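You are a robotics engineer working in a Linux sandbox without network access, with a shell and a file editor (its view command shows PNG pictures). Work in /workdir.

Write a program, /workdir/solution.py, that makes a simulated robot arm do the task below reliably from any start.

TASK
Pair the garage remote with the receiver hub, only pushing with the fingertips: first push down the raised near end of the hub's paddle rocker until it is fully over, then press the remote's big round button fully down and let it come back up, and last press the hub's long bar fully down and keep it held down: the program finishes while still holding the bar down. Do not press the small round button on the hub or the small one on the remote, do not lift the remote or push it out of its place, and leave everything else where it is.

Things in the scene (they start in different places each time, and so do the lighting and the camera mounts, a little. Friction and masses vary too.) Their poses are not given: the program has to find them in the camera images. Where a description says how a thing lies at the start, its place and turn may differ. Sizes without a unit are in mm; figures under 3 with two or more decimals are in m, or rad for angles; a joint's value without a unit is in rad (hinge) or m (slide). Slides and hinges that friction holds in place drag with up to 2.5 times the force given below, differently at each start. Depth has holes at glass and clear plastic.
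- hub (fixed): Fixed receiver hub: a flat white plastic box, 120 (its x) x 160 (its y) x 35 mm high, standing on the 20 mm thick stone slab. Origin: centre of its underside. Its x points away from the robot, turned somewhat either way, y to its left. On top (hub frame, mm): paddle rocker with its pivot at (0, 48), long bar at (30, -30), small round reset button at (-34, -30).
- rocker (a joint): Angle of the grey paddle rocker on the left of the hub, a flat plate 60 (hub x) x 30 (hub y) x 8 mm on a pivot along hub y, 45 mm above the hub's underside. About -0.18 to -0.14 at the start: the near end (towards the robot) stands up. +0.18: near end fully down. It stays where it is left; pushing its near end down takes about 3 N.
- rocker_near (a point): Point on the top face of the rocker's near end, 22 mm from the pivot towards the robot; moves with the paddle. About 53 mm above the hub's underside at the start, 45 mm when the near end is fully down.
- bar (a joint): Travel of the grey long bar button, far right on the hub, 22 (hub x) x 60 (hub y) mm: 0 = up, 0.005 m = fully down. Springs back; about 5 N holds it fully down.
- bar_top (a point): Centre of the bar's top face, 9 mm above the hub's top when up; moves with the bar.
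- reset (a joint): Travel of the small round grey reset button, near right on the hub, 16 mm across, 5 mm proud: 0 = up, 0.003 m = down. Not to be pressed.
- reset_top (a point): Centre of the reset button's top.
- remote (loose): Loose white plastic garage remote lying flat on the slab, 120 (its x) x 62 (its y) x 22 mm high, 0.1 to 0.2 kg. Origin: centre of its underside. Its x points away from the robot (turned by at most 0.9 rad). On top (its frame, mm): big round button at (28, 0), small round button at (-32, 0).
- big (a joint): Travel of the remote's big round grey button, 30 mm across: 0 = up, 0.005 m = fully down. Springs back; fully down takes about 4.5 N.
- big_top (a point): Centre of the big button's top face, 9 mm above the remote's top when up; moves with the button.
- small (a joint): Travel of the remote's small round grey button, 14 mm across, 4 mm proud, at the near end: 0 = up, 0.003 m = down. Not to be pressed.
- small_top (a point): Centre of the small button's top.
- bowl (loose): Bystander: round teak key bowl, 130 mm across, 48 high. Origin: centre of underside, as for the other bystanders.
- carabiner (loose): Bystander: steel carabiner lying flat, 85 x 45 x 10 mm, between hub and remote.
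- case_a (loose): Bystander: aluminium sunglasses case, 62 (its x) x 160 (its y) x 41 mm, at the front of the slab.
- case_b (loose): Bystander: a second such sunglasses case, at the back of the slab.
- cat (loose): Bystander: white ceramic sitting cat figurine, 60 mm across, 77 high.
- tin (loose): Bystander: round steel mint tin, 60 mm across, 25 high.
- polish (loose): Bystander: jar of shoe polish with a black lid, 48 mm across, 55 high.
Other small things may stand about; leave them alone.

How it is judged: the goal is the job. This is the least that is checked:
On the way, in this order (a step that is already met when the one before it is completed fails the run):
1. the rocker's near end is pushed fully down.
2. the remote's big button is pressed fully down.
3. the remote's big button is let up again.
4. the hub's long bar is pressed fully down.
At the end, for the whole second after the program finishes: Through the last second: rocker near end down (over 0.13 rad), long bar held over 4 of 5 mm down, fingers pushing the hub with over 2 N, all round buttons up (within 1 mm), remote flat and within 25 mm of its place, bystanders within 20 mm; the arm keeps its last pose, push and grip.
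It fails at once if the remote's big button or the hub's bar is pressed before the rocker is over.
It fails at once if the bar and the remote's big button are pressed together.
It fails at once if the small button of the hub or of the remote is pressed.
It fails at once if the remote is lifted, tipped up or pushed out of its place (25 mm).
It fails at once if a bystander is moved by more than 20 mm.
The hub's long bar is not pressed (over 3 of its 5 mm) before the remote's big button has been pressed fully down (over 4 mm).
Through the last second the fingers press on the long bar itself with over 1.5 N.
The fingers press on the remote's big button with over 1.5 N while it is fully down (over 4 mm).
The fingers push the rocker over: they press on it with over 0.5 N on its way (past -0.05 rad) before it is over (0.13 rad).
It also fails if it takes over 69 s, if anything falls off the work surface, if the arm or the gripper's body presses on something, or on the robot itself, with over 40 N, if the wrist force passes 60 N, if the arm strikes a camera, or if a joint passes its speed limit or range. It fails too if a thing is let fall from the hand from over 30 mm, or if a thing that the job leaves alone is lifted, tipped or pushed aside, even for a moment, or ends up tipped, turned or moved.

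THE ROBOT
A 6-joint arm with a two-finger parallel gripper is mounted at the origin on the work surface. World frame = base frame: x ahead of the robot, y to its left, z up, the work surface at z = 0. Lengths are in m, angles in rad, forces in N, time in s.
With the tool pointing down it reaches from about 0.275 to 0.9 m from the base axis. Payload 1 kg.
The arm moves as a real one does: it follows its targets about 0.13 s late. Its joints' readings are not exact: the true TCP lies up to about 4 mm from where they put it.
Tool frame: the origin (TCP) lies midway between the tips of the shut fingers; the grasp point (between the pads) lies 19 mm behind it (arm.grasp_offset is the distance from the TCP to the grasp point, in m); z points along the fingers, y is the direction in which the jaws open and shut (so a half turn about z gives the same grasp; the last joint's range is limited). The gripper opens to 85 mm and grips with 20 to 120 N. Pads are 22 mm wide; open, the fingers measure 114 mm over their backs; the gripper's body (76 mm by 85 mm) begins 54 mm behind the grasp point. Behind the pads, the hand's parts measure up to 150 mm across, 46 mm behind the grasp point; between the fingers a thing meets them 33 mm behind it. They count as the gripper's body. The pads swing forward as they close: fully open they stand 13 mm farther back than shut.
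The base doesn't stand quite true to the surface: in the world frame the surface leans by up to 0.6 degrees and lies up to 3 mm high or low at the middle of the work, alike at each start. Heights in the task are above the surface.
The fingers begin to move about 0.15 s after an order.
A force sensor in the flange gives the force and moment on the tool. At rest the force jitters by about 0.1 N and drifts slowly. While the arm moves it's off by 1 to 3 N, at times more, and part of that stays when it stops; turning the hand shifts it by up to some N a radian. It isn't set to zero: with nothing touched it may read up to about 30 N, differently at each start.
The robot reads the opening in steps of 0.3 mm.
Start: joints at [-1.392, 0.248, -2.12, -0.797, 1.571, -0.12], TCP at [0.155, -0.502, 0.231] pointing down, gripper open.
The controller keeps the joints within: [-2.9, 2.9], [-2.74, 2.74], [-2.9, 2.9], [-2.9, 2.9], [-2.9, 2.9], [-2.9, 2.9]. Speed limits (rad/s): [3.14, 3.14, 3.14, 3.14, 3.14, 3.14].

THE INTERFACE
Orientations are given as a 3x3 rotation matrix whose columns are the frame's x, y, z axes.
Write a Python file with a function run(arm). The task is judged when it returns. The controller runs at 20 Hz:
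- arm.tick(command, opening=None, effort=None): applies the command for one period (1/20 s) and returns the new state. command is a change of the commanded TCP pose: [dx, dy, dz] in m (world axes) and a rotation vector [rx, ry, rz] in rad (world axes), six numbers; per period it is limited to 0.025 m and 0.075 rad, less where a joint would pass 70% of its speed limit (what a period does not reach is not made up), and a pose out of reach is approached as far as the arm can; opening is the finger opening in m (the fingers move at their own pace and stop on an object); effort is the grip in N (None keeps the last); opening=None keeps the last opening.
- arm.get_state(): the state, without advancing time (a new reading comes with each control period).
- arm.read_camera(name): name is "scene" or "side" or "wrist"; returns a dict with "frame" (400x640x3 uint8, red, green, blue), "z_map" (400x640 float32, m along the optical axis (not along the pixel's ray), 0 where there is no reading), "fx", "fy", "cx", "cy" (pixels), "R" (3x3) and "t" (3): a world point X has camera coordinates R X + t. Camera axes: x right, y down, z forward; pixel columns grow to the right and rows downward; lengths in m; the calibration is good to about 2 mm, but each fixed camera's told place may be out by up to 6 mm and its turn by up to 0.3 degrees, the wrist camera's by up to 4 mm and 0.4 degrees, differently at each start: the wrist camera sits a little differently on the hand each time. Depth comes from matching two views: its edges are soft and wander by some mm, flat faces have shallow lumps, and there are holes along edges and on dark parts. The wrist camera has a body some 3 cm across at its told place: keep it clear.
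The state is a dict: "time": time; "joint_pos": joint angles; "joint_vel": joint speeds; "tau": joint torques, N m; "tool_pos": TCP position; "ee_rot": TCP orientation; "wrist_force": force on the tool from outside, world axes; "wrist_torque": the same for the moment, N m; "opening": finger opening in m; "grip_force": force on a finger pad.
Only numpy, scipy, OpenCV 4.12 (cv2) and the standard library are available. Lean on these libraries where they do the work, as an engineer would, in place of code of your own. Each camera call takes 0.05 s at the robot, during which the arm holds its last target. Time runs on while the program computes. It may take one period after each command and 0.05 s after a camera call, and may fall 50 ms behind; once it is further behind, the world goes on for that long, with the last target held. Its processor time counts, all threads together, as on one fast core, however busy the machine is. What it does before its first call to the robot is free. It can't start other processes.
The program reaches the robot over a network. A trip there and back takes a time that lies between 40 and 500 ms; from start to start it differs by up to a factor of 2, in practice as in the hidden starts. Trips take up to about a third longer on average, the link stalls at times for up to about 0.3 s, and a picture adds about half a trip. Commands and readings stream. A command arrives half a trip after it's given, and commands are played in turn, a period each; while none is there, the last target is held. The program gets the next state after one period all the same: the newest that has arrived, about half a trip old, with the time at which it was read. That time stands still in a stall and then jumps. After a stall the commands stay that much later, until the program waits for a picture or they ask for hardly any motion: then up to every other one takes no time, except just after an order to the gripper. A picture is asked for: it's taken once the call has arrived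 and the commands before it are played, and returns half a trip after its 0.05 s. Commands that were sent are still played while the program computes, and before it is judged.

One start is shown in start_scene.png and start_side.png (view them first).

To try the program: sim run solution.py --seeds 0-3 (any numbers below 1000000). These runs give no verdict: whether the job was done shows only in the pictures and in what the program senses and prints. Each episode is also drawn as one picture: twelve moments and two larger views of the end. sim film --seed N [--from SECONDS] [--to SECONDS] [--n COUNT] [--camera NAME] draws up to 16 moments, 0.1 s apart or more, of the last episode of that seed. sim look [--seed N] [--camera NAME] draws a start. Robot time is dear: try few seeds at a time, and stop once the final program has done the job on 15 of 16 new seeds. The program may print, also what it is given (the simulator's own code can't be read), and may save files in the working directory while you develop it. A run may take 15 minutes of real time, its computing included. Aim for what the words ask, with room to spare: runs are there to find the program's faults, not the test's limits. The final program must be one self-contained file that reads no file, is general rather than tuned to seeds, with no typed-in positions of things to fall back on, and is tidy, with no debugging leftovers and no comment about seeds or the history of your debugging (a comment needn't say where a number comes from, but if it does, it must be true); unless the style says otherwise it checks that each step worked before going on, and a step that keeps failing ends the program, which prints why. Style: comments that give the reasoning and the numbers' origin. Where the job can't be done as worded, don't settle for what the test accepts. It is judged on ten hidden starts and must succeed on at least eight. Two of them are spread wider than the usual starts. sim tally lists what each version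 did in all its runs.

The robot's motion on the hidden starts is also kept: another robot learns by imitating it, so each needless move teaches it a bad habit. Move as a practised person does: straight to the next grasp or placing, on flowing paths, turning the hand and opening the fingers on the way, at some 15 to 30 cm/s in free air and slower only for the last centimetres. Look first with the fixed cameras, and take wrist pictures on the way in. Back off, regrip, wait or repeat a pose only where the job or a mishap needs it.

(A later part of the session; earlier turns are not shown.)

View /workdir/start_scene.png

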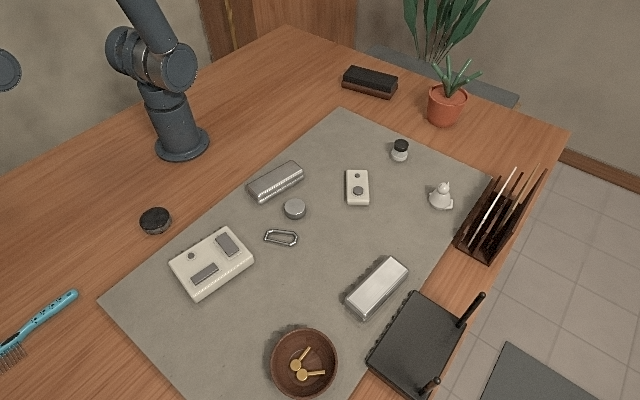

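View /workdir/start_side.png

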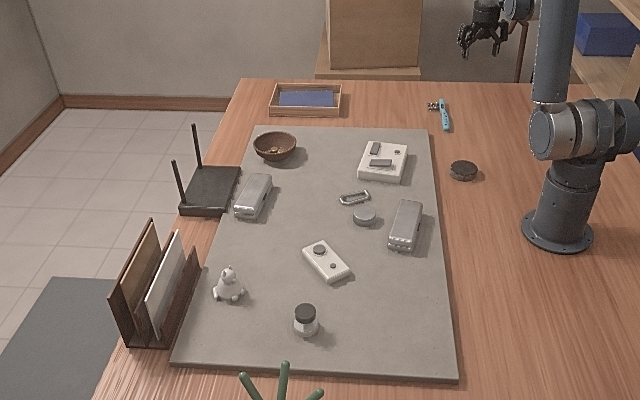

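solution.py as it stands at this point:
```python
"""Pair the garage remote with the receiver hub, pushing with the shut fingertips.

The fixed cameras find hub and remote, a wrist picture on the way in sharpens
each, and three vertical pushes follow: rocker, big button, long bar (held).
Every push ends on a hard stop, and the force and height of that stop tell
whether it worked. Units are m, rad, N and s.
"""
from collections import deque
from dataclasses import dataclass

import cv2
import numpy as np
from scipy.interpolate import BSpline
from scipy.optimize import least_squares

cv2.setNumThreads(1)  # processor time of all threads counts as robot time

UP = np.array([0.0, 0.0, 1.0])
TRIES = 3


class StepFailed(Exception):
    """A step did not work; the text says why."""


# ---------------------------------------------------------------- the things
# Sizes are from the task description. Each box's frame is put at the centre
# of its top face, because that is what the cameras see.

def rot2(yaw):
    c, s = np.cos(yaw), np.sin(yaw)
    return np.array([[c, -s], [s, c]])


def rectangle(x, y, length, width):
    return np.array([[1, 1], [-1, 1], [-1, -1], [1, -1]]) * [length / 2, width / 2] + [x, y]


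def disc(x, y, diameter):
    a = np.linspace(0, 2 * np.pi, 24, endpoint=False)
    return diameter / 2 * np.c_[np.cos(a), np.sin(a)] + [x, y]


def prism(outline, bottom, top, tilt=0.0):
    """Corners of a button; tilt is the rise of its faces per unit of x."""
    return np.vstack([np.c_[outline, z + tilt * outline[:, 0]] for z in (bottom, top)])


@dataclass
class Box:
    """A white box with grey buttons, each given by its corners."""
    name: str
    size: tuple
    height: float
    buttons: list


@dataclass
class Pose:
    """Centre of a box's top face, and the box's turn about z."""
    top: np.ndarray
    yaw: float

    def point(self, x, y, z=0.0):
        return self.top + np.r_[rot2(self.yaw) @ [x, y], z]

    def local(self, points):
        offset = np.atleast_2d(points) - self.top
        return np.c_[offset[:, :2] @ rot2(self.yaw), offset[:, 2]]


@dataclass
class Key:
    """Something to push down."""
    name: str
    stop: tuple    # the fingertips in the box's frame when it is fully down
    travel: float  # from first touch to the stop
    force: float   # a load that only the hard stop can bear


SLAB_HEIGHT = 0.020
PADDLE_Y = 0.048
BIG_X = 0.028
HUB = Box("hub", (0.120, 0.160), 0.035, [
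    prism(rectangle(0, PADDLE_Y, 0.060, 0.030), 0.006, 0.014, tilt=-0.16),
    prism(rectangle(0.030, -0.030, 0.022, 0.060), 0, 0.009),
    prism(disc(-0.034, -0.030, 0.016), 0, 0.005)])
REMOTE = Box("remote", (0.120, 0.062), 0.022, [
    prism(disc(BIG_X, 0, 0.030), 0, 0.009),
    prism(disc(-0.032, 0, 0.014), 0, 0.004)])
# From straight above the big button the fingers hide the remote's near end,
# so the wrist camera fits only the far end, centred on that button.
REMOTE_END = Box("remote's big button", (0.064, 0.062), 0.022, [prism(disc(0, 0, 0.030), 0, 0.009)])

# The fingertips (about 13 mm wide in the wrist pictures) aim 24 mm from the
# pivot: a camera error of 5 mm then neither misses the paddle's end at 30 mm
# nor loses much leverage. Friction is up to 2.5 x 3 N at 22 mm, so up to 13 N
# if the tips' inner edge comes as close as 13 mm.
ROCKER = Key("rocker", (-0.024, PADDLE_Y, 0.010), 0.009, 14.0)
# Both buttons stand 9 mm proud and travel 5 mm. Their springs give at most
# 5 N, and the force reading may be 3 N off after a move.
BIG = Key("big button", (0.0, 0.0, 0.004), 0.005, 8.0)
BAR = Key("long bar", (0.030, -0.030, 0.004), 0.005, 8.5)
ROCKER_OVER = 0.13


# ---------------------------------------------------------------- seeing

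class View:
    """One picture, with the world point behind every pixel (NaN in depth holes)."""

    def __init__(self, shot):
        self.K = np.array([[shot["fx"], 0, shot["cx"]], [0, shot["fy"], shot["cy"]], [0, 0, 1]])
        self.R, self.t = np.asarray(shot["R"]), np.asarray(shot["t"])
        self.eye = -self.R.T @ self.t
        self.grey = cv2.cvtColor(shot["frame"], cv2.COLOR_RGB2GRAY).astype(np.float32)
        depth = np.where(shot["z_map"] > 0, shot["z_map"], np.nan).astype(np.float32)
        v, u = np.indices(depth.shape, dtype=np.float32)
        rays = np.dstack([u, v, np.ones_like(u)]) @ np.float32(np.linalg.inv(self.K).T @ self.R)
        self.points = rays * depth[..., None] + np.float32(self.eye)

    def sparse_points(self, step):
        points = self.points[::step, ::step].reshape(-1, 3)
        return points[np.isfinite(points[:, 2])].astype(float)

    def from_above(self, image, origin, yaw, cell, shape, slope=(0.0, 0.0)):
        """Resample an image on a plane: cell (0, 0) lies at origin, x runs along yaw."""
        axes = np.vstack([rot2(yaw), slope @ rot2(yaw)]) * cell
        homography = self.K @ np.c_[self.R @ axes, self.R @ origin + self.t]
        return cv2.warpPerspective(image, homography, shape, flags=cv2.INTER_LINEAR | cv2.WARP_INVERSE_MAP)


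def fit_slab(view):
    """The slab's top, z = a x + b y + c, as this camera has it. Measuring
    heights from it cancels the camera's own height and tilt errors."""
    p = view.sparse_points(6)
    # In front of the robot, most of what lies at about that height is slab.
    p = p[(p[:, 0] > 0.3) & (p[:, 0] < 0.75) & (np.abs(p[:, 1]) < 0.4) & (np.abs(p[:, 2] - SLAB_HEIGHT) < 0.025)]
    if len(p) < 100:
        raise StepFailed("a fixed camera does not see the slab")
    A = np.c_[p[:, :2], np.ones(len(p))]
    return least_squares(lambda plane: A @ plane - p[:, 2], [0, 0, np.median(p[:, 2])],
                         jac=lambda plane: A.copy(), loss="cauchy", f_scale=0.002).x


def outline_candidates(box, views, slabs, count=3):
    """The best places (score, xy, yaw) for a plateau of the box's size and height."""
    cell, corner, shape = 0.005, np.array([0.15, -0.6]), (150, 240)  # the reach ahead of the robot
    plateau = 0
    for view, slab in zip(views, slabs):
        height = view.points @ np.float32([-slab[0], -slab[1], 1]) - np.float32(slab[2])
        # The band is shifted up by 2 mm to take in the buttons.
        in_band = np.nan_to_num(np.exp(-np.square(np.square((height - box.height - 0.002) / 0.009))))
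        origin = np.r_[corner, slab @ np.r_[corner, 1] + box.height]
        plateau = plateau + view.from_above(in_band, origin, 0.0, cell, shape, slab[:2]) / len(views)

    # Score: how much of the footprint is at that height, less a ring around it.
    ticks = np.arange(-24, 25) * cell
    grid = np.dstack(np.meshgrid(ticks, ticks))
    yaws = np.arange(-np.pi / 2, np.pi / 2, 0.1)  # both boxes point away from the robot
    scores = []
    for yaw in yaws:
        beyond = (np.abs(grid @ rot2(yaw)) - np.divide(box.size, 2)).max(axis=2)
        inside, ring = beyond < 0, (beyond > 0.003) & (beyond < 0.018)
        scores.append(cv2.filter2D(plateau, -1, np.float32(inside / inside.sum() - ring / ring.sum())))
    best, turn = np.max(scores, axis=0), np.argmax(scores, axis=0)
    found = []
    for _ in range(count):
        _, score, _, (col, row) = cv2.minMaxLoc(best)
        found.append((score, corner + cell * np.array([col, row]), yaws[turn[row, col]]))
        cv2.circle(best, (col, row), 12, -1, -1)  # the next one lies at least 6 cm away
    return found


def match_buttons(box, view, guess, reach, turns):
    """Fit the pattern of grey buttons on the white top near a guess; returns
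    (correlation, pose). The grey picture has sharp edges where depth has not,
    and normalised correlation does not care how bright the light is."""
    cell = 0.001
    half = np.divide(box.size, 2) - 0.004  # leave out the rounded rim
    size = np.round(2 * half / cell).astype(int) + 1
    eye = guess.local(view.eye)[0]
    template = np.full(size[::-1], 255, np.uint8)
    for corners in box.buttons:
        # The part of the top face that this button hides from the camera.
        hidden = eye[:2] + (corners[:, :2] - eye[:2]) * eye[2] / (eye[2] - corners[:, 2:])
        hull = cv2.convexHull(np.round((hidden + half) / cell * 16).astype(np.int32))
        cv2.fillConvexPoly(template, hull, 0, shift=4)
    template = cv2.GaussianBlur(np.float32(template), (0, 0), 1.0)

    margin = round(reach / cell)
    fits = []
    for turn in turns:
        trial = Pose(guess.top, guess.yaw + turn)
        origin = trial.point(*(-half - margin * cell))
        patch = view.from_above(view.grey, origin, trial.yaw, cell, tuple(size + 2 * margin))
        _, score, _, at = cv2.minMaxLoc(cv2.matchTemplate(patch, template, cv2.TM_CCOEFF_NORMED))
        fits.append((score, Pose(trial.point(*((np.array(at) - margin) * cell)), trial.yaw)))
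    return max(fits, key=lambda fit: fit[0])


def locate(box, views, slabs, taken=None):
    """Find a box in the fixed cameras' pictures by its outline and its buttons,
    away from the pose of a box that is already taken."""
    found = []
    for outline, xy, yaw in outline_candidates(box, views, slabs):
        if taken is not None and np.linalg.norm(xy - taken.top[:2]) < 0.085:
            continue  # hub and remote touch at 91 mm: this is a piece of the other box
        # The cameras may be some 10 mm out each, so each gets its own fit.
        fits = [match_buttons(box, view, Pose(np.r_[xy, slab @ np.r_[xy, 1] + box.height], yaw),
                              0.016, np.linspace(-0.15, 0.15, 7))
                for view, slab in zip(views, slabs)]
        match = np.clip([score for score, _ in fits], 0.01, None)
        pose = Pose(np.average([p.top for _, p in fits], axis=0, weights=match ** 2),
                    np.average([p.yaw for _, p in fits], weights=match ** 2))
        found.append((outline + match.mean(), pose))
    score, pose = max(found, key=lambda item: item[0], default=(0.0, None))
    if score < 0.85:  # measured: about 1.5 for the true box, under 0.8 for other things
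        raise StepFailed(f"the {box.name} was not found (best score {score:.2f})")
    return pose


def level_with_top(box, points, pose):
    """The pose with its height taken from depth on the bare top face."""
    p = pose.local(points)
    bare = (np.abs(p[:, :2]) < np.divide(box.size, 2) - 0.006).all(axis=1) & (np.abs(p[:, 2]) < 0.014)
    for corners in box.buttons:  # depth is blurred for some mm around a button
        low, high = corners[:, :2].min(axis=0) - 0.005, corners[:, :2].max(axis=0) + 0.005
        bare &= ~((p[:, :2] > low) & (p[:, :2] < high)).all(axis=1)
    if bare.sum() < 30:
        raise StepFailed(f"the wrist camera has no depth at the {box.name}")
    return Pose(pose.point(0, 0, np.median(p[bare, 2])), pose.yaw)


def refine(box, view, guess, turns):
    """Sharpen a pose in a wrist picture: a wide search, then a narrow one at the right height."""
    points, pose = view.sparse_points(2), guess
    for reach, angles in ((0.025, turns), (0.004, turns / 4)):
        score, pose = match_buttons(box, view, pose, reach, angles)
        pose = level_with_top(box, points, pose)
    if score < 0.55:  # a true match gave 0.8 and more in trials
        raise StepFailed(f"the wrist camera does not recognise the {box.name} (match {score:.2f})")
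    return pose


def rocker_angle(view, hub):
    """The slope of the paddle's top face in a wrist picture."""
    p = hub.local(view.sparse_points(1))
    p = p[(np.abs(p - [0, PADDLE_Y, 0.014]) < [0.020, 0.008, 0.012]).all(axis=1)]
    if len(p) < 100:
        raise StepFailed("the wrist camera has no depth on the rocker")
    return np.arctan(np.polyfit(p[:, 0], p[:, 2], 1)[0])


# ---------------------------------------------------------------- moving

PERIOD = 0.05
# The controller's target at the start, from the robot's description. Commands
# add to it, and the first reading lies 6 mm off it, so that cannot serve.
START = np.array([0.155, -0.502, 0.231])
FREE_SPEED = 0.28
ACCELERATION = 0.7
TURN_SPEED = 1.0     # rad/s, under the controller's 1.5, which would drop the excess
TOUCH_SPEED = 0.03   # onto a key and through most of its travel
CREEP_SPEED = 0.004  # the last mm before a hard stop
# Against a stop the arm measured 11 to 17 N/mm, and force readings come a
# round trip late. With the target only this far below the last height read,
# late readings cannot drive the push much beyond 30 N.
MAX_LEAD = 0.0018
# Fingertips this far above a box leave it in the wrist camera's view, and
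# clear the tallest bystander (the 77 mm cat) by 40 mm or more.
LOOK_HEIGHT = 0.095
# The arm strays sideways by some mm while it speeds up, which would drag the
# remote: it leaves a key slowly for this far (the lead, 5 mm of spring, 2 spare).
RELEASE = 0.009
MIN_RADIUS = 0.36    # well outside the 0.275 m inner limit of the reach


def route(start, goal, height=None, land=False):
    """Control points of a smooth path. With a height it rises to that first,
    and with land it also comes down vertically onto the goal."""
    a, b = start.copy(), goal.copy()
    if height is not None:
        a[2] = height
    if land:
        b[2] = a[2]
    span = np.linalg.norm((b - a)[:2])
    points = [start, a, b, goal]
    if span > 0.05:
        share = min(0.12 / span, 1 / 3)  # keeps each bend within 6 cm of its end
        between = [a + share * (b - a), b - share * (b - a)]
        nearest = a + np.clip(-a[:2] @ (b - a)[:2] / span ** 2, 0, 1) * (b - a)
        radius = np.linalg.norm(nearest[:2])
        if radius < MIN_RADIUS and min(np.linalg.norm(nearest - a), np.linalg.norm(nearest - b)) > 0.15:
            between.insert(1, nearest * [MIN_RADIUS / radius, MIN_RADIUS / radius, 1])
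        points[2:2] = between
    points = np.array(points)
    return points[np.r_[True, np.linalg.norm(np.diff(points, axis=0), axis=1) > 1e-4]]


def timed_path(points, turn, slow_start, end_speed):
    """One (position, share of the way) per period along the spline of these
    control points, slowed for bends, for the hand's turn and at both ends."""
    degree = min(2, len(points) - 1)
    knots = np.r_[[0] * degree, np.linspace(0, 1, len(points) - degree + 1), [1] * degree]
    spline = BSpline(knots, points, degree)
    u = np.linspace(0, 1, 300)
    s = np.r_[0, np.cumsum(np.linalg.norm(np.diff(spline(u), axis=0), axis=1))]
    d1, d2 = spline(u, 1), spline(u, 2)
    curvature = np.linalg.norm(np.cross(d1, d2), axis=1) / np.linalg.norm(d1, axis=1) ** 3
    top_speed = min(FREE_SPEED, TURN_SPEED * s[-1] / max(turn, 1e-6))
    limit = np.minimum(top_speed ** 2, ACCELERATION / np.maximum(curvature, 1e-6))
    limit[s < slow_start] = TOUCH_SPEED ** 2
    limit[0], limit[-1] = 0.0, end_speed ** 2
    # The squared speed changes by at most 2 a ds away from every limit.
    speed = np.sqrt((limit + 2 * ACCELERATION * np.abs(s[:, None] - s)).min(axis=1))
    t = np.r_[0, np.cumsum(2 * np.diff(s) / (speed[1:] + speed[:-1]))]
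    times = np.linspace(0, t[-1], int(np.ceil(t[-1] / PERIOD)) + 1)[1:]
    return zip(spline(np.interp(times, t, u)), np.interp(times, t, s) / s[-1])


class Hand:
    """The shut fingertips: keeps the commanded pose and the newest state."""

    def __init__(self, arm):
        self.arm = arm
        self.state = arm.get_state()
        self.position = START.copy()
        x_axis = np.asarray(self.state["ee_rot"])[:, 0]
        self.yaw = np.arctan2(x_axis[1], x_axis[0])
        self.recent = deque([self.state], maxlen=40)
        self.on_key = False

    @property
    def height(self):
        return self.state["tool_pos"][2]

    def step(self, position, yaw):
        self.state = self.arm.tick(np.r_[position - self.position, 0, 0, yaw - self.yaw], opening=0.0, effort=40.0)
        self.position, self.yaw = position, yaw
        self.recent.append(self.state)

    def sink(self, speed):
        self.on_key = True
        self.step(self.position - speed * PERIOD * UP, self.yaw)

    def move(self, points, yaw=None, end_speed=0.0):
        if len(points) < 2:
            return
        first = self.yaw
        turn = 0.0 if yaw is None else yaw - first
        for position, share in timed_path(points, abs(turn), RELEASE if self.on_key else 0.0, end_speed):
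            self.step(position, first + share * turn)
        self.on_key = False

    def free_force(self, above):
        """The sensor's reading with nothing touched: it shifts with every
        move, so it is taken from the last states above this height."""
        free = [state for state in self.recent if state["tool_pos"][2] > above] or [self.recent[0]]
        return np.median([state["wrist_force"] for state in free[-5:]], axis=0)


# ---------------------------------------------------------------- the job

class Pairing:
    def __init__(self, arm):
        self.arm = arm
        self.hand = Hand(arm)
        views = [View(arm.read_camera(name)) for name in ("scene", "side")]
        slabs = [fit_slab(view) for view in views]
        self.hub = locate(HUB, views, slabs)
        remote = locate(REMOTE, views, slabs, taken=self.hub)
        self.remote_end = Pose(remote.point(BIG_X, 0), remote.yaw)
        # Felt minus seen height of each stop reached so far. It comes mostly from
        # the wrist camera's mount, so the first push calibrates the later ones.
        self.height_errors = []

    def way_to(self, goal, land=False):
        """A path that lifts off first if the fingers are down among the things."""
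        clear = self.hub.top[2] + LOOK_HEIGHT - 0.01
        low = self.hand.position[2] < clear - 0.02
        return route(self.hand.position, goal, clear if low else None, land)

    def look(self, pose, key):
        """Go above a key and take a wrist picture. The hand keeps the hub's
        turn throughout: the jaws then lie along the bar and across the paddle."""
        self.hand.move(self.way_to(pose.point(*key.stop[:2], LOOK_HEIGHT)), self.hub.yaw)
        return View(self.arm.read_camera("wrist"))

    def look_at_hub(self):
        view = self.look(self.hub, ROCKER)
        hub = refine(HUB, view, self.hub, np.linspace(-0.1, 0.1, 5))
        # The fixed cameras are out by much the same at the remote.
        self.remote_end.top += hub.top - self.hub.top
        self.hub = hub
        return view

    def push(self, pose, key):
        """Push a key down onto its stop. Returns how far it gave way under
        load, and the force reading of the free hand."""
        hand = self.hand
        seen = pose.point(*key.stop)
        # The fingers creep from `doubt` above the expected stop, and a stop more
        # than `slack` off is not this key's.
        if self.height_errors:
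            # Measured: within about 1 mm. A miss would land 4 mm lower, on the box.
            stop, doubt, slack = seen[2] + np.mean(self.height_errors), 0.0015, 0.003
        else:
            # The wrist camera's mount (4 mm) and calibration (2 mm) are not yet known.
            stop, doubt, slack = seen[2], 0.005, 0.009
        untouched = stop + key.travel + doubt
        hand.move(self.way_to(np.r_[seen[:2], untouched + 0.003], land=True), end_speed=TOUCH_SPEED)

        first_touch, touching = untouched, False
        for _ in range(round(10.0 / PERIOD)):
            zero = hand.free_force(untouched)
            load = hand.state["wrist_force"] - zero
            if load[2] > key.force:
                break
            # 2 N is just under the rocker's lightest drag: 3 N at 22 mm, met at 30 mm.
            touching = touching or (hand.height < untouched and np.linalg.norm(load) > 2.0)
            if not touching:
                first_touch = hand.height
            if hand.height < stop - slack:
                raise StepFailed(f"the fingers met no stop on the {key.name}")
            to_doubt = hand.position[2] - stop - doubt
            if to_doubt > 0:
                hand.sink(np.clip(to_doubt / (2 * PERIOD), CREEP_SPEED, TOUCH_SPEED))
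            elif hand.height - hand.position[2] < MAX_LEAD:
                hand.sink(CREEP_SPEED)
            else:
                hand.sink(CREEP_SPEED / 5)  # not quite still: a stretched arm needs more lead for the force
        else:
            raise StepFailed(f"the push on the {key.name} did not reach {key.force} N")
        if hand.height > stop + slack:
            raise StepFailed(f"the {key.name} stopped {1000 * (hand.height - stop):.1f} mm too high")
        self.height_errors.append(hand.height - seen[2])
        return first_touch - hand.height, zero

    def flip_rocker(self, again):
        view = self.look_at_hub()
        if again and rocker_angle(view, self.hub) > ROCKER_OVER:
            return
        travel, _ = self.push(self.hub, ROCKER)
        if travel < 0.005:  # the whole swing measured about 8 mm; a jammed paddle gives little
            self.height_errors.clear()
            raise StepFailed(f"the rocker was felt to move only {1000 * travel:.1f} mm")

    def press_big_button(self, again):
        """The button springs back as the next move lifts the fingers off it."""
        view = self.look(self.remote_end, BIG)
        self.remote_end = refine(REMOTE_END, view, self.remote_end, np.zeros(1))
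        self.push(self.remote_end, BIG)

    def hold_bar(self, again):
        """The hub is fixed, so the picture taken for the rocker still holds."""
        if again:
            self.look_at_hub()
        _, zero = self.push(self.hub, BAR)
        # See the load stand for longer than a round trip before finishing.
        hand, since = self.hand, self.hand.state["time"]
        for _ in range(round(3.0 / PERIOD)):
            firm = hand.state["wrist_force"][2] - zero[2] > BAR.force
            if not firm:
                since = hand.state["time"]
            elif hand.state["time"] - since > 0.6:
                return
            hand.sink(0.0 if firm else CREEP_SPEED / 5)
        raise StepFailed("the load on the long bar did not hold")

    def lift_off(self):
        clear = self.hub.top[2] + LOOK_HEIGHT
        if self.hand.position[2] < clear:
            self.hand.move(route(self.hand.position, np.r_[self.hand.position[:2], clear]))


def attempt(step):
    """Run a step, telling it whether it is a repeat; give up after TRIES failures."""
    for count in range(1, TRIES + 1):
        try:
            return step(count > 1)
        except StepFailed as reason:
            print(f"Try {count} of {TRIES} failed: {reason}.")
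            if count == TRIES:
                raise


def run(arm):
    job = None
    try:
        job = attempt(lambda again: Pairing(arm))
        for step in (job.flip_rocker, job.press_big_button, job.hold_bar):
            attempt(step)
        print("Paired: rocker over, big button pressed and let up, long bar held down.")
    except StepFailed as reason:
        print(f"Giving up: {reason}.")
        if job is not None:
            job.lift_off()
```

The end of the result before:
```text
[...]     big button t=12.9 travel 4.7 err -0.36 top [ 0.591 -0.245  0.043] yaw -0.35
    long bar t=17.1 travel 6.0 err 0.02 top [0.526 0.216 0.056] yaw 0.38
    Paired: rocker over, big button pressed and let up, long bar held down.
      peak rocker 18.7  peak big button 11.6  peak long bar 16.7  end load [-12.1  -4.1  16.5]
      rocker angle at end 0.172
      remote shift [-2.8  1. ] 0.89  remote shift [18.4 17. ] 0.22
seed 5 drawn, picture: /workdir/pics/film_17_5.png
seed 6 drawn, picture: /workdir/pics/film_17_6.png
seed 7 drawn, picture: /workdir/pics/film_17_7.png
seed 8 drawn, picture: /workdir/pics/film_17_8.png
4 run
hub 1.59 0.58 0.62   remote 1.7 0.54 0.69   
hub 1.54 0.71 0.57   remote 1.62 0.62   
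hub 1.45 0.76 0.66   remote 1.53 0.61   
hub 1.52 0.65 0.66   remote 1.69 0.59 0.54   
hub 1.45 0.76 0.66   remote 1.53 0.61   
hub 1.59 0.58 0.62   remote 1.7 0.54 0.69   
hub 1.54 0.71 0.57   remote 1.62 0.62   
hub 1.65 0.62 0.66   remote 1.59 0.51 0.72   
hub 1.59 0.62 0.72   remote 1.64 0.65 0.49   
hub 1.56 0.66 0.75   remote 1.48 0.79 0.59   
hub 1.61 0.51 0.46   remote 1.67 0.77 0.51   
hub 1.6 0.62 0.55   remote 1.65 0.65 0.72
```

```bash
cd /workdir; python3 - <<'E'
s=open('solution.py').read()
a='''.all(axis=1) & (np.abs(p[:, 2]) < 0.014)
'''
assert s.count(a)==1
s=s.replace(a,'''.all(axis=1)
    bare &= np.abs(p[:, 2]) < 0.030  # well beyond the cameras' errors, well short of the fingers
''')
open('solution.py','w').write(s)
E
sed -n '/^def level_with_top/,/^def refine/p;/^# -* the job/,$p' solution.py; sim run solution.py --seeds 100-103
```

```text
def level_with_top(box, points, pose):
    """The pose with its height taken from depth on the bare top face."""
    p = pose.local(points)
    bare = (np.abs(p[:, :2]) < np.divide(box.size, 2) - 0.006).all(axis=1)
    bare &= np.abs(p[:, 2]) < 0.030  # well beyond the cameras' errors, well short of the fingers
    for corners in box.buttons:  # depth is blurred for some mm around a button
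        low, high = corners[:, :2].min(axis=0) - 0.005, corners[:, :2].max(axis=0) + 0.005
        bare &= ~((p[:, :2] > low) & (p[:, :2] < high)).all(axis=1)
    if bare.sum() < 30:
        raise StepFailed(f"the wrist camera has no depth at the {box.name}")
    return Pose(pose.point(0, 0, np.median(p[bare, 2])), pose.yaw)


def refine(box, view, guess, turns):
# ---------------------------------------------------------------- the job

class Pairing:
    def __init__(self, arm):
        self.arm = arm
        self.hand = Hand(arm)
        views = [View(arm.read_camera(name)) for name in ("scene", "side")]
        slabs = [fit_slab(view) for view in views]
        self.hub = locate(HUB, views, slabs)
        remote = locate(REMOTE, views, slabs, taken=self.hub)
        self.remote_end = Pose(remote.point(BIG_X, 0), remote.yaw)
        # Felt minus seen height of each stop reached so far. It comes mostly from
        # the wrist camera's mount, so the first push calibrates the later ones.
        self.height_errors = []

    def way_to(self, goal, land=False):
        """A path that lifts off first if the fingers are down among the things."""
        clear = self.hub.top[2] + LOOK_HEIGHT - 0.01
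        low = self.hand.position[2] < clear - 0.02
        return route(self.hand.position, goal, clear if low else None, land)

    def look(self, pose, key):
        """Go above a key and take a wrist picture. The hand keeps the hub's
        turn throughout: the jaws then lie along the bar and across the paddle."""
        self.hand.move(self.way_to(pose.point(*key.stop[:2], LOOK_HEIGHT)), self.hub.yaw)
        return View(self.arm.read_camera("wrist"))

    def look_at_hub(self):
        view = self.look(self.hub, ROCKER)
        hub = refine(HUB, view, self.hub, np.linspace(-0.1, 0.1, 5))
        # The fixed cameras are out by much the same at the remote.
        self.remote_end.top += hub.top - self.hub.top
        self.hub = hub
        return view

    def push(self, pose, key):
        """Push a key down onto its stop. Returns how far it gave way under
        load, and the force reading of the free hand."""
        hand = self.hand
        seen = pose.point(*key.stop)
        # The fingers creep from `doubt` above the expected stop, and a stop more
        # than `slack` off is not this key's.
        if self.height_errors:
            # Measured: within about 1 mm. A miss would land 4 mm lower, on the box.
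            stop, doubt, slack = seen[2] + np.mean(self.height_errors), 0.0015, 0.003
        else:
            # The wrist camera's mount (4 mm) and calibration (2 mm) are not yet known.
            stop, doubt, slack = seen[2], 0.005, 0.009
        untouched = stop + key.travel + doubt
        hand.move(self.way_to(np.r_[seen[:2], untouched + 0.003], land=True), end_speed=TOUCH_SPEED)

        first_touch, touching = untouched, False
        for _ in range(round(10.0 / PERIOD)):
            zero = hand.free_force(untouched)
            load = hand.state["wrist_force"] - zero
            if load[2] > key.force:
                break
            # 2 N is just under the rocker's lightest drag: 3 N at 22 mm, met at 30 mm.
            touching = touching or (hand.height < untouched and np.linalg.norm(load) > 2.0)
            if not touching:
                first_touch = hand.height
            if hand.height < stop - slack:
                raise StepFailed(f"the fingers met no stop on the {key.name}")
            to_doubt = hand.position[2] - stop - doubt
            if to_doubt > 0:
                hand.sink(np.clip(to_doubt / (2 * PERIOD), CREEP_SPEED, TOUCH_SPEED))
            elif hand.height - hand.position[2] < MAX_LEAD:
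                hand.sink(CREEP_SPEED)
            else:
                hand.sink(CREEP_SPEED / 5)  # not quite still: a stretched arm needs more lead for the force
        else:
            raise StepFailed(f"the push on the {key.name} did not reach {key.force} N")
        if hand.height > stop + slack:
            raise StepFailed(f"the {key.name} stopped {1000 * (hand.height - stop):.1f} mm too high")
        self.height_errors.append(hand.height - seen[2])
        return first_touch - hand.height, zero

    def flip_rocker(self, again):
        view = self.look_at_hub()
        if again and rocker_angle(view, self.hub) > ROCKER_OVER:
            return
        travel, _ = self.push(self.hub, ROCKER)
        if travel < 0.005:  # the whole swing measured about 8 mm; a jammed paddle gives little
            self.height_errors.clear()
            raise StepFailed(f"the rocker was felt to move only {1000 * travel:.1f} mm")

    def press_big_button(self, again):
        """The button springs back as the next move lifts the fingers off it."""
        view = self.look(self.remote_end, BIG)
        self.remote_end = refine(REMOTE_END, view, self.remote_end, np.zeros(1))
        self.push(self.remote_end, BIG)

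    def hold_bar(self, again):
        """The hub is fixed, so the picture taken for the rocker still holds."""
        if again:
            self.look_at_hub()
        _, zero = self.push(self.hub, BAR)
        # See the load stand for longer than a round trip before finishing.
        hand, since = self.hand, self.hand.state["time"]
        for _ in range(round(3.0 / PERIOD)):
            firm = hand.state["wrist_force"][2] - zero[2] > BAR.force
            if not firm:
                since = hand.state["time"]
            elif hand.state["time"] - since > 0.6:
                return
            hand.sink(0.0 if firm else CREEP_SPEED / 5)
        raise StepFailed("the load on the long bar did not hold")

    def lift_off(self):
        clear = self.hub.top[2] + LOOK_HEIGHT
        if self.hand.position[2] < clear:
            self.hand.move(route(self.hand.position, np.r_[self.hand.position[:2], clear]))


def attempt(step):
    """Run a step, telling it whether it is a repeat; give up after TRIES failures."""
    for count in range(1, TRIES + 1):
        try:
            return step(count > 1)
        except StepFailed as reason:
            print(f"Try {count} of {TRIES} failed: {reason}.")
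            if count == TRIES:
                raise


def run(arm):
    job = None
    try:
        job = attempt(lambda again: Pairing(arm))
        for step in (job.flip_rocker, job.press_big_button, job.hold_bar):
            attempt(step)
        print("Paired: rocker over, big button pressed and let up, long bar held down.")
    except StepFailed as reason:
        print(f"Giving up: {reason}.")
        if job is not None:
            job.lift_off()
seed 100: ran (19.7 s, 0.22 s of it while the program computed)
  peaks (forces smoothed over 0.04 s; joint_speed as a share of its limit): {'wrist_N': 26.6, 'joint_speed': 0.23}
  printed:
    Paired: rocker over, big button pressed and let up, long bar held down.
seed 101: ran (16.69 s, 0.21 s of it while the program computed)
  peaks (forces smoothed over 0.04 s; joint_speed as a share of its limit): {'wrist_N': 25.42, 'joint_speed': 0.29}
  printed:
    Paired: rocker over, big button pressed and let up, long bar held down.
seed 102: ran (16.54 s, 0.22 s of it while the program computed)
  peaks (forces smoothed over 0.04 s; joint_speed as a share of its limit): {'wrist_N': 21.95, 'joint_speed': 0.25}
  printed:
    Paired: rocker over, big button pressed and let up, long bar held down.
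seed 103: ran (16.7 s, 0.23 s of it while the program computed)
  peaks (forces smoothed over 0.04 s; joint_speed as a share of its limit): {'wrist_N': 22.9, 'joint_speed': 0.18}
  printed:
    Paired: rocker over, big button pressed and let up, long bar held down.
seed 100 drawn, picture: /workdir/pics/film_21_100.png
seed 101 drawn, picture: /workdir/pics/film_21_101.png
seed 102 drawn, picture: /workdir/pics/film_21_102.png
seed 103 drawn, picture: /workdir/pics/film_21_103.png
4 run
```

```bash
cd /workdir; python3 - <<'E'
s=open('solution.py').read()
def rep(a,b):
    global s
    assert s.count(a)==1,a
    s=s.replace(a,b)
rep('from collections import deque\n','')
rep('self.recent = deque([self.state], maxlen=40)','self.recent = [self.state]  # the states since the last move began')
rep('''        first = self.yaw
''','''        self.recent = [self.state]
        first = self.yaw
''')
rep('Measured: within about 1 mm. A miss','Measured: within 1.5 mm. A miss')
rep('for longer than a round trip before','for longer than the slowest round trip (0.5 s) before')
open('solution.py','w').write(s)
E
sim run solution.py --seeds 200-203
```

```text
seed 200: ran (22.98 s, 0.23 s of it while the program computed)
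  peaks (forces smoothed over 0.04 s; joint_speed as a share of its limit): {'wrist_N': 21.04, 'joint_speed': 0.22}
  printed:
    Paired: rocker over, big button pressed and let up, long bar held down.
seed 201: ran (17.34 s, 0.23 s of it while the program computed)
  peaks (forces smoothed over 0.04 s; joint_speed as a share of its limit): {'wrist_N': 22.77, 'joint_speed': 0.22}
  printed:
    Paired: rocker over, big button pressed and let up, long bar held down.
seed 202: ran (17.06 s, 0.23 s of it while the program computed)
  peaks (forces smoothed over 0.04 s; joint_speed as a share of its limit): {'wrist_N': 24.0, 'joint_speed': 0.24}
  printed:
    Paired: rocker over, big button pressed and let up, long bar held down.
seed 203: ran (16.81 s, 0.23 s of it while the program computed)
  peaks (forces smoothed over 0.04 s; joint_speed as a share of its limit): {'wrist_N': 20.27, 'joint_speed': 0.23}
  printed:
    Paired: rocker over, big button pressed and let up, long bar held down.
seed 200 drawn, picture: /workdir/pics/film_25_200.png
seed 201 drawn, picture: /workdir/pics/film_25_201.png
seed 202 drawn, picture: /workdir/pics/film_25_202.png
seed 203 drawn, picture: /workdir/pics/film_25_203.png
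4 run
```

View /workdir/pics/film_25_200.png

```bash
cd /workdir; sim run solution.py --seeds 204-209
```

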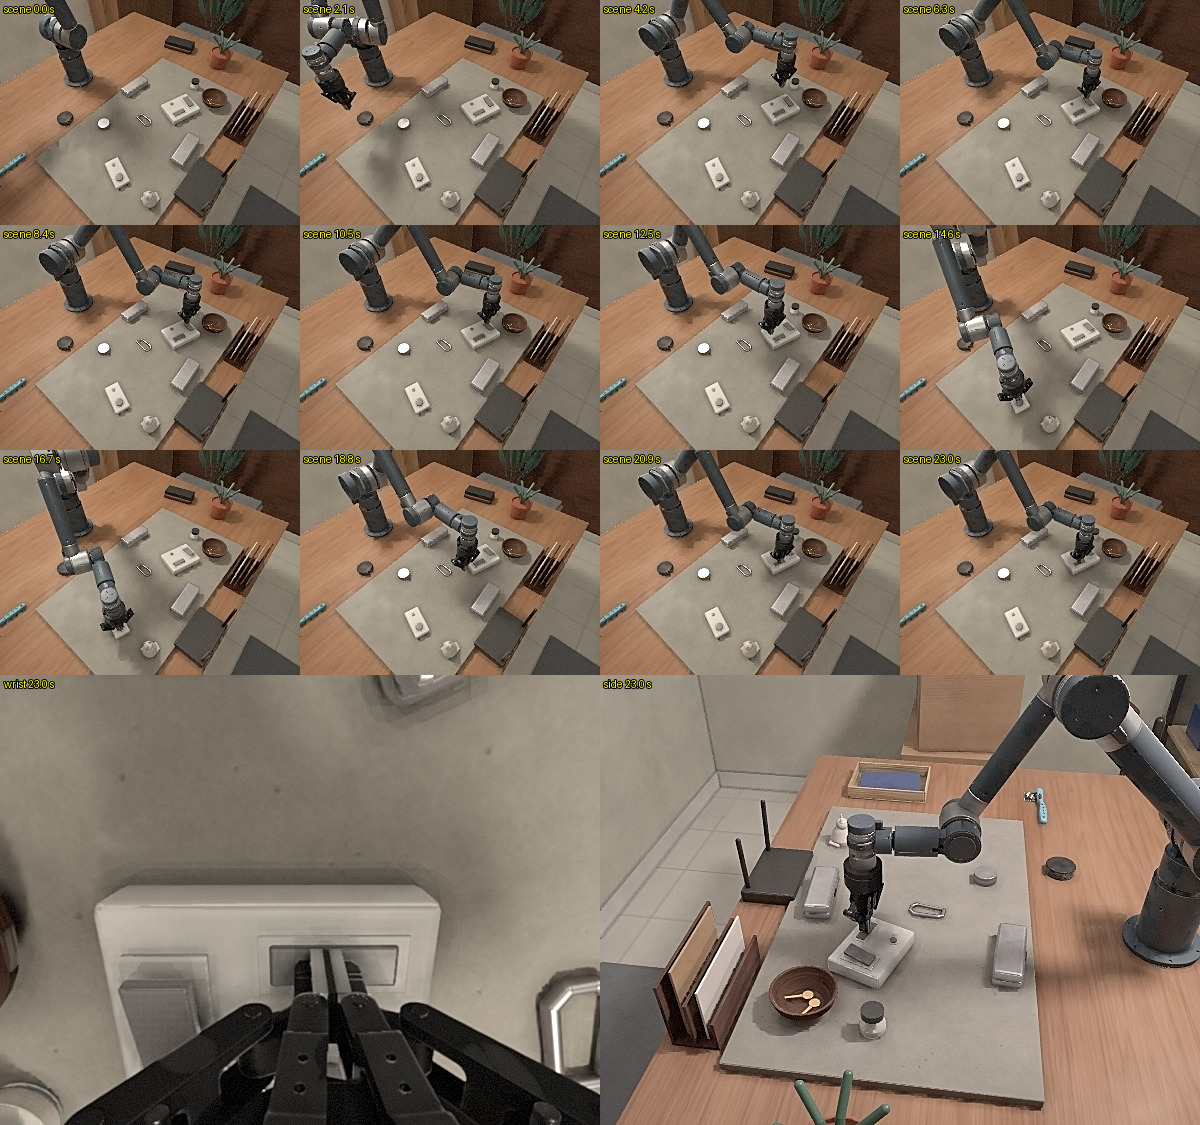

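```text
seed 204: ran (16.35 s, 0.21 s of it while the program computed)
  peaks (forces smoothed over 0.04 s; joint_speed as a share of its limit): {'wrist_N': 20.82, 'joint_speed': 0.23}
  printed:
    Paired: rocker over, big button pressed and let up, long bar held down.
seed 205: ran (17.61 s, 0.22 s of it while the program computed)
  peaks (forces smoothed over 0.04 s; joint_speed as a share of its limit): {'wrist_N': 22.77, 'joint_speed': 0.22}
  printed:
    Paired: rocker over, big button pressed and let up, long bar held down.
seed 206: ran (21.86 s, 0.2 s of it while the program computed)
  peaks (forces smoothed over 0.04 s; joint_speed as a share of its limit): {'wrist_N': 21.33, 'joint_speed': 0.24}
  printed:
    Paired: rocker over, big button pressed and let up, long bar held down.
seed 207: ran (19.65 s, 0.21 s of it while the program computed)
  peaks (forces smoothed over 0.04 s; joint_speed as a share of its limit): {'wrist_N': 24.31, 'joint_speed': 0.26}
  printed:
    Paired: rocker over, big button pressed and let up, long bar held down.
seed 208: ran (18.03 s, 0.21 s of it while the program computed)
  peaks (forces smoothed over 0.04 s; joint_speed as a share of its limit): {'wrist_N': 23.15, 'joint_speed': 0.24}
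  printed:
    Paired: rocker over, big button pressed and let up, long bar held down.
seed 209: ran (18.73 s, 0.21 s of it while the program computed)
  peaks (forces smoothed over 0.04 s; joint_speed as a share of its limit): {'wrist_N': 21.79, 'joint_speed': 0.19}
  printed:
    Paired: rocker over, big button pressed and let up, long bar held down.
seed 204 drawn, picture: /workdir/pics/film_31_204.png
seed 205 drawn, picture: /workdir/pics/film_31_205.png
seed 206 drawn, picture: /workdir/pics/film_31_206.png
seed 207 drawn, picture: /workdir/pics/film_31_207.png
seed 208 drawn, picture: /workdir/pics/film_31_208.png
seed 209 drawn, picture: /workdir/pics/film_31_209.png
6 run
```

```bash
cd /workdir; sim run solution.py --seeds 210-215 | grep -v drawn; python3 - <<'E'
import cv2,glob,numpy as np
W=[];D=[]
for s in range(200,216):
    im=cv2.imread(glob.glob(f'pics/film_*_{s}.png')[0])
    w=cv2.resize(im[825:1125,50:500],(375,250));cv2.putText(w,str(s),(5,20),0,.6,(0,255,255),2);W.append(w)
    a,b=im[0:225,0:300],im[450:675,900:1200]
    D.append(cv2.resize(np.dstack([a[...,1],a[...,1],b[...,1]])[40:,40:270],(391,314),interpolation=cv2.INTER_CUBIC))
g=lambda L:np.vstack([np.hstack(L[i:i+4]) for i in range(0,16,4)])
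cv2.imwrite('a.png',g(W));cv2.imwrite('b.png',g(D))
E
sim tally | tail -20
```

View /workdir/a.png

View /workdir/b.png

```text
seed 210: ran (16.65 s, 0.22 s of it while the program computed)
  peaks (forces smoothed over 0.04 s; joint_speed as a share of its limit): {'wrist_N': 22.34, 'joint_speed': 0.23}
  printed:
    Paired: rocker over, big button pressed and let up, long bar held down.
seed 211: ran (19.16 s, 0.25 s of it while the program computed)
  peaks (forces smoothed over 0.04 s; joint_speed as a share of its limit): {'wrist_N': 23.0, 'joint_speed': 0.25}
  printed:
    Paired: rocker over, big button pressed and let up, long bar held down.
seed 212: ran (16.33 s, 0.19 s of it while the program computed)
  peaks (forces smoothed over 0.04 s; joint_speed as a share of its limit): {'wrist_N': 21.77, 'joint_speed': 0.21}
  printed:
    Paired: rocker over, big button pressed and let up, long bar held down.
seed 213: ran (17.2 s, 0.23 s of it while the program computed)
  peaks (forces smoothed over 0.04 s; joint_speed as a share of its limit): {'wrist_N': 21.99, 'joint_speed': 0.19}
  printed:
    Paired: rocker over, big button pressed and let up, long bar held down.
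seed 214: ran (19.53 s, 0.2 s of it while the program computed)
  peaks (forces smoothed over 0.04 s; joint_speed as a share of its limit): {'wrist_N': 24.57, 'joint_speed': 0.26}
  printed:
    Paired: rocker over, big button pressed and let up, long bar held down.
seed 215: ran (18.95 s, 0.21 s of it while the program computed)
  peaks (forces smoothed over 0.04 s; joint_speed as a share of its limit): {'wrist_N': 21.94, 'joint_speed': 0.24}
  printed:
    Paired: rocker over, big button pressed and let up, long bar held down.
6 run
version 1, cap.py: 4 runs, on seeds 0-3; peak wrist force 0 N, highest fall 0 mm, largest shift of a thing to be left alone 0 mm
version 2, exp.py: 2 runs, on seeds 0-1; peak wrist force 26 N, highest fall 0 mm, largest shift of a thing to be left alone 1 mm
version 3, dev.py: 3 runs, on seeds 0-2; peak wrist force 29 N, highest fall 0 mm, largest shift of a thing to be left alone 4 mm
version 4, dev.py: 4 runs, on seeds 1-4; peak wrist force 24 N, highest fall 0 mm, largest shift of a thing to be left alone 3 mm
version 5, dev.py: 4 runs, on seeds 5-8; peak wrist force 29 N, highest fall 0 mm, largest shift of a thing to be left alone 3 mm
version 6, solution.py: 4 runs, on seeds 100-103; peak wrist force 27 N, highest fall 0 mm, largest shift of a thing to be left alone 3 mm
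version 7, solution.py as it stands: 16 runs, on seeds 200-215; peak wrist force 25 N, highest fall 0 mm, largest shift of a thing to be left alone 3 mm
```

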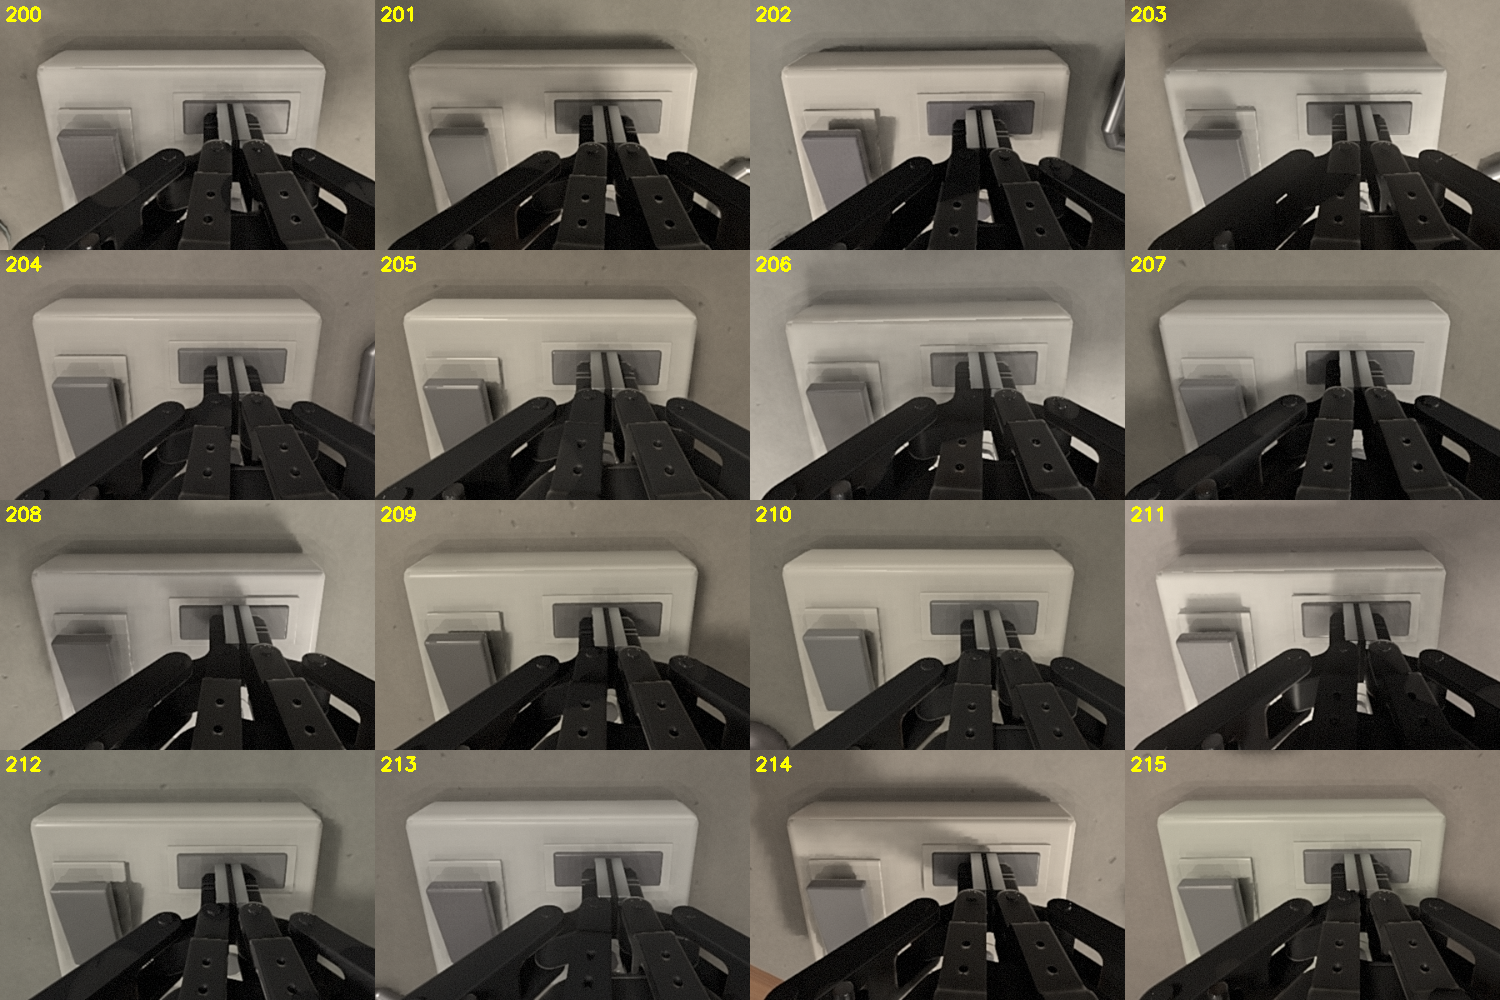

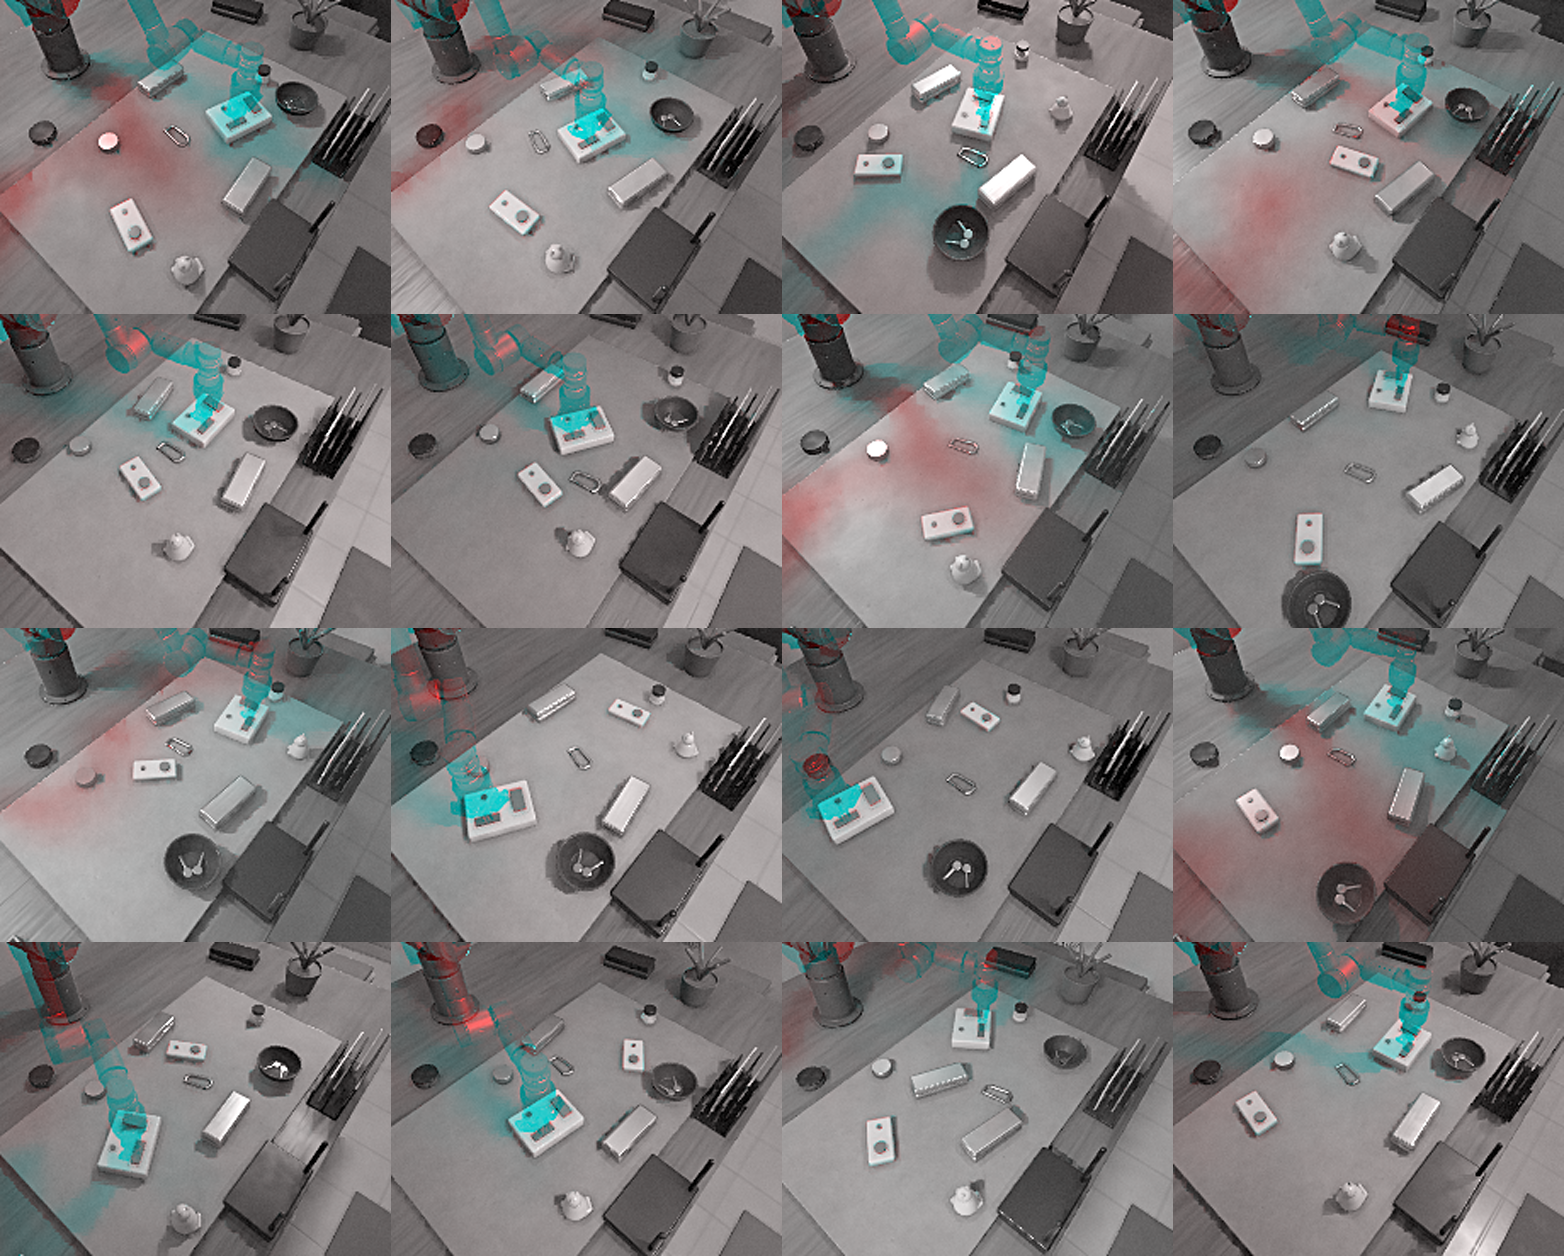

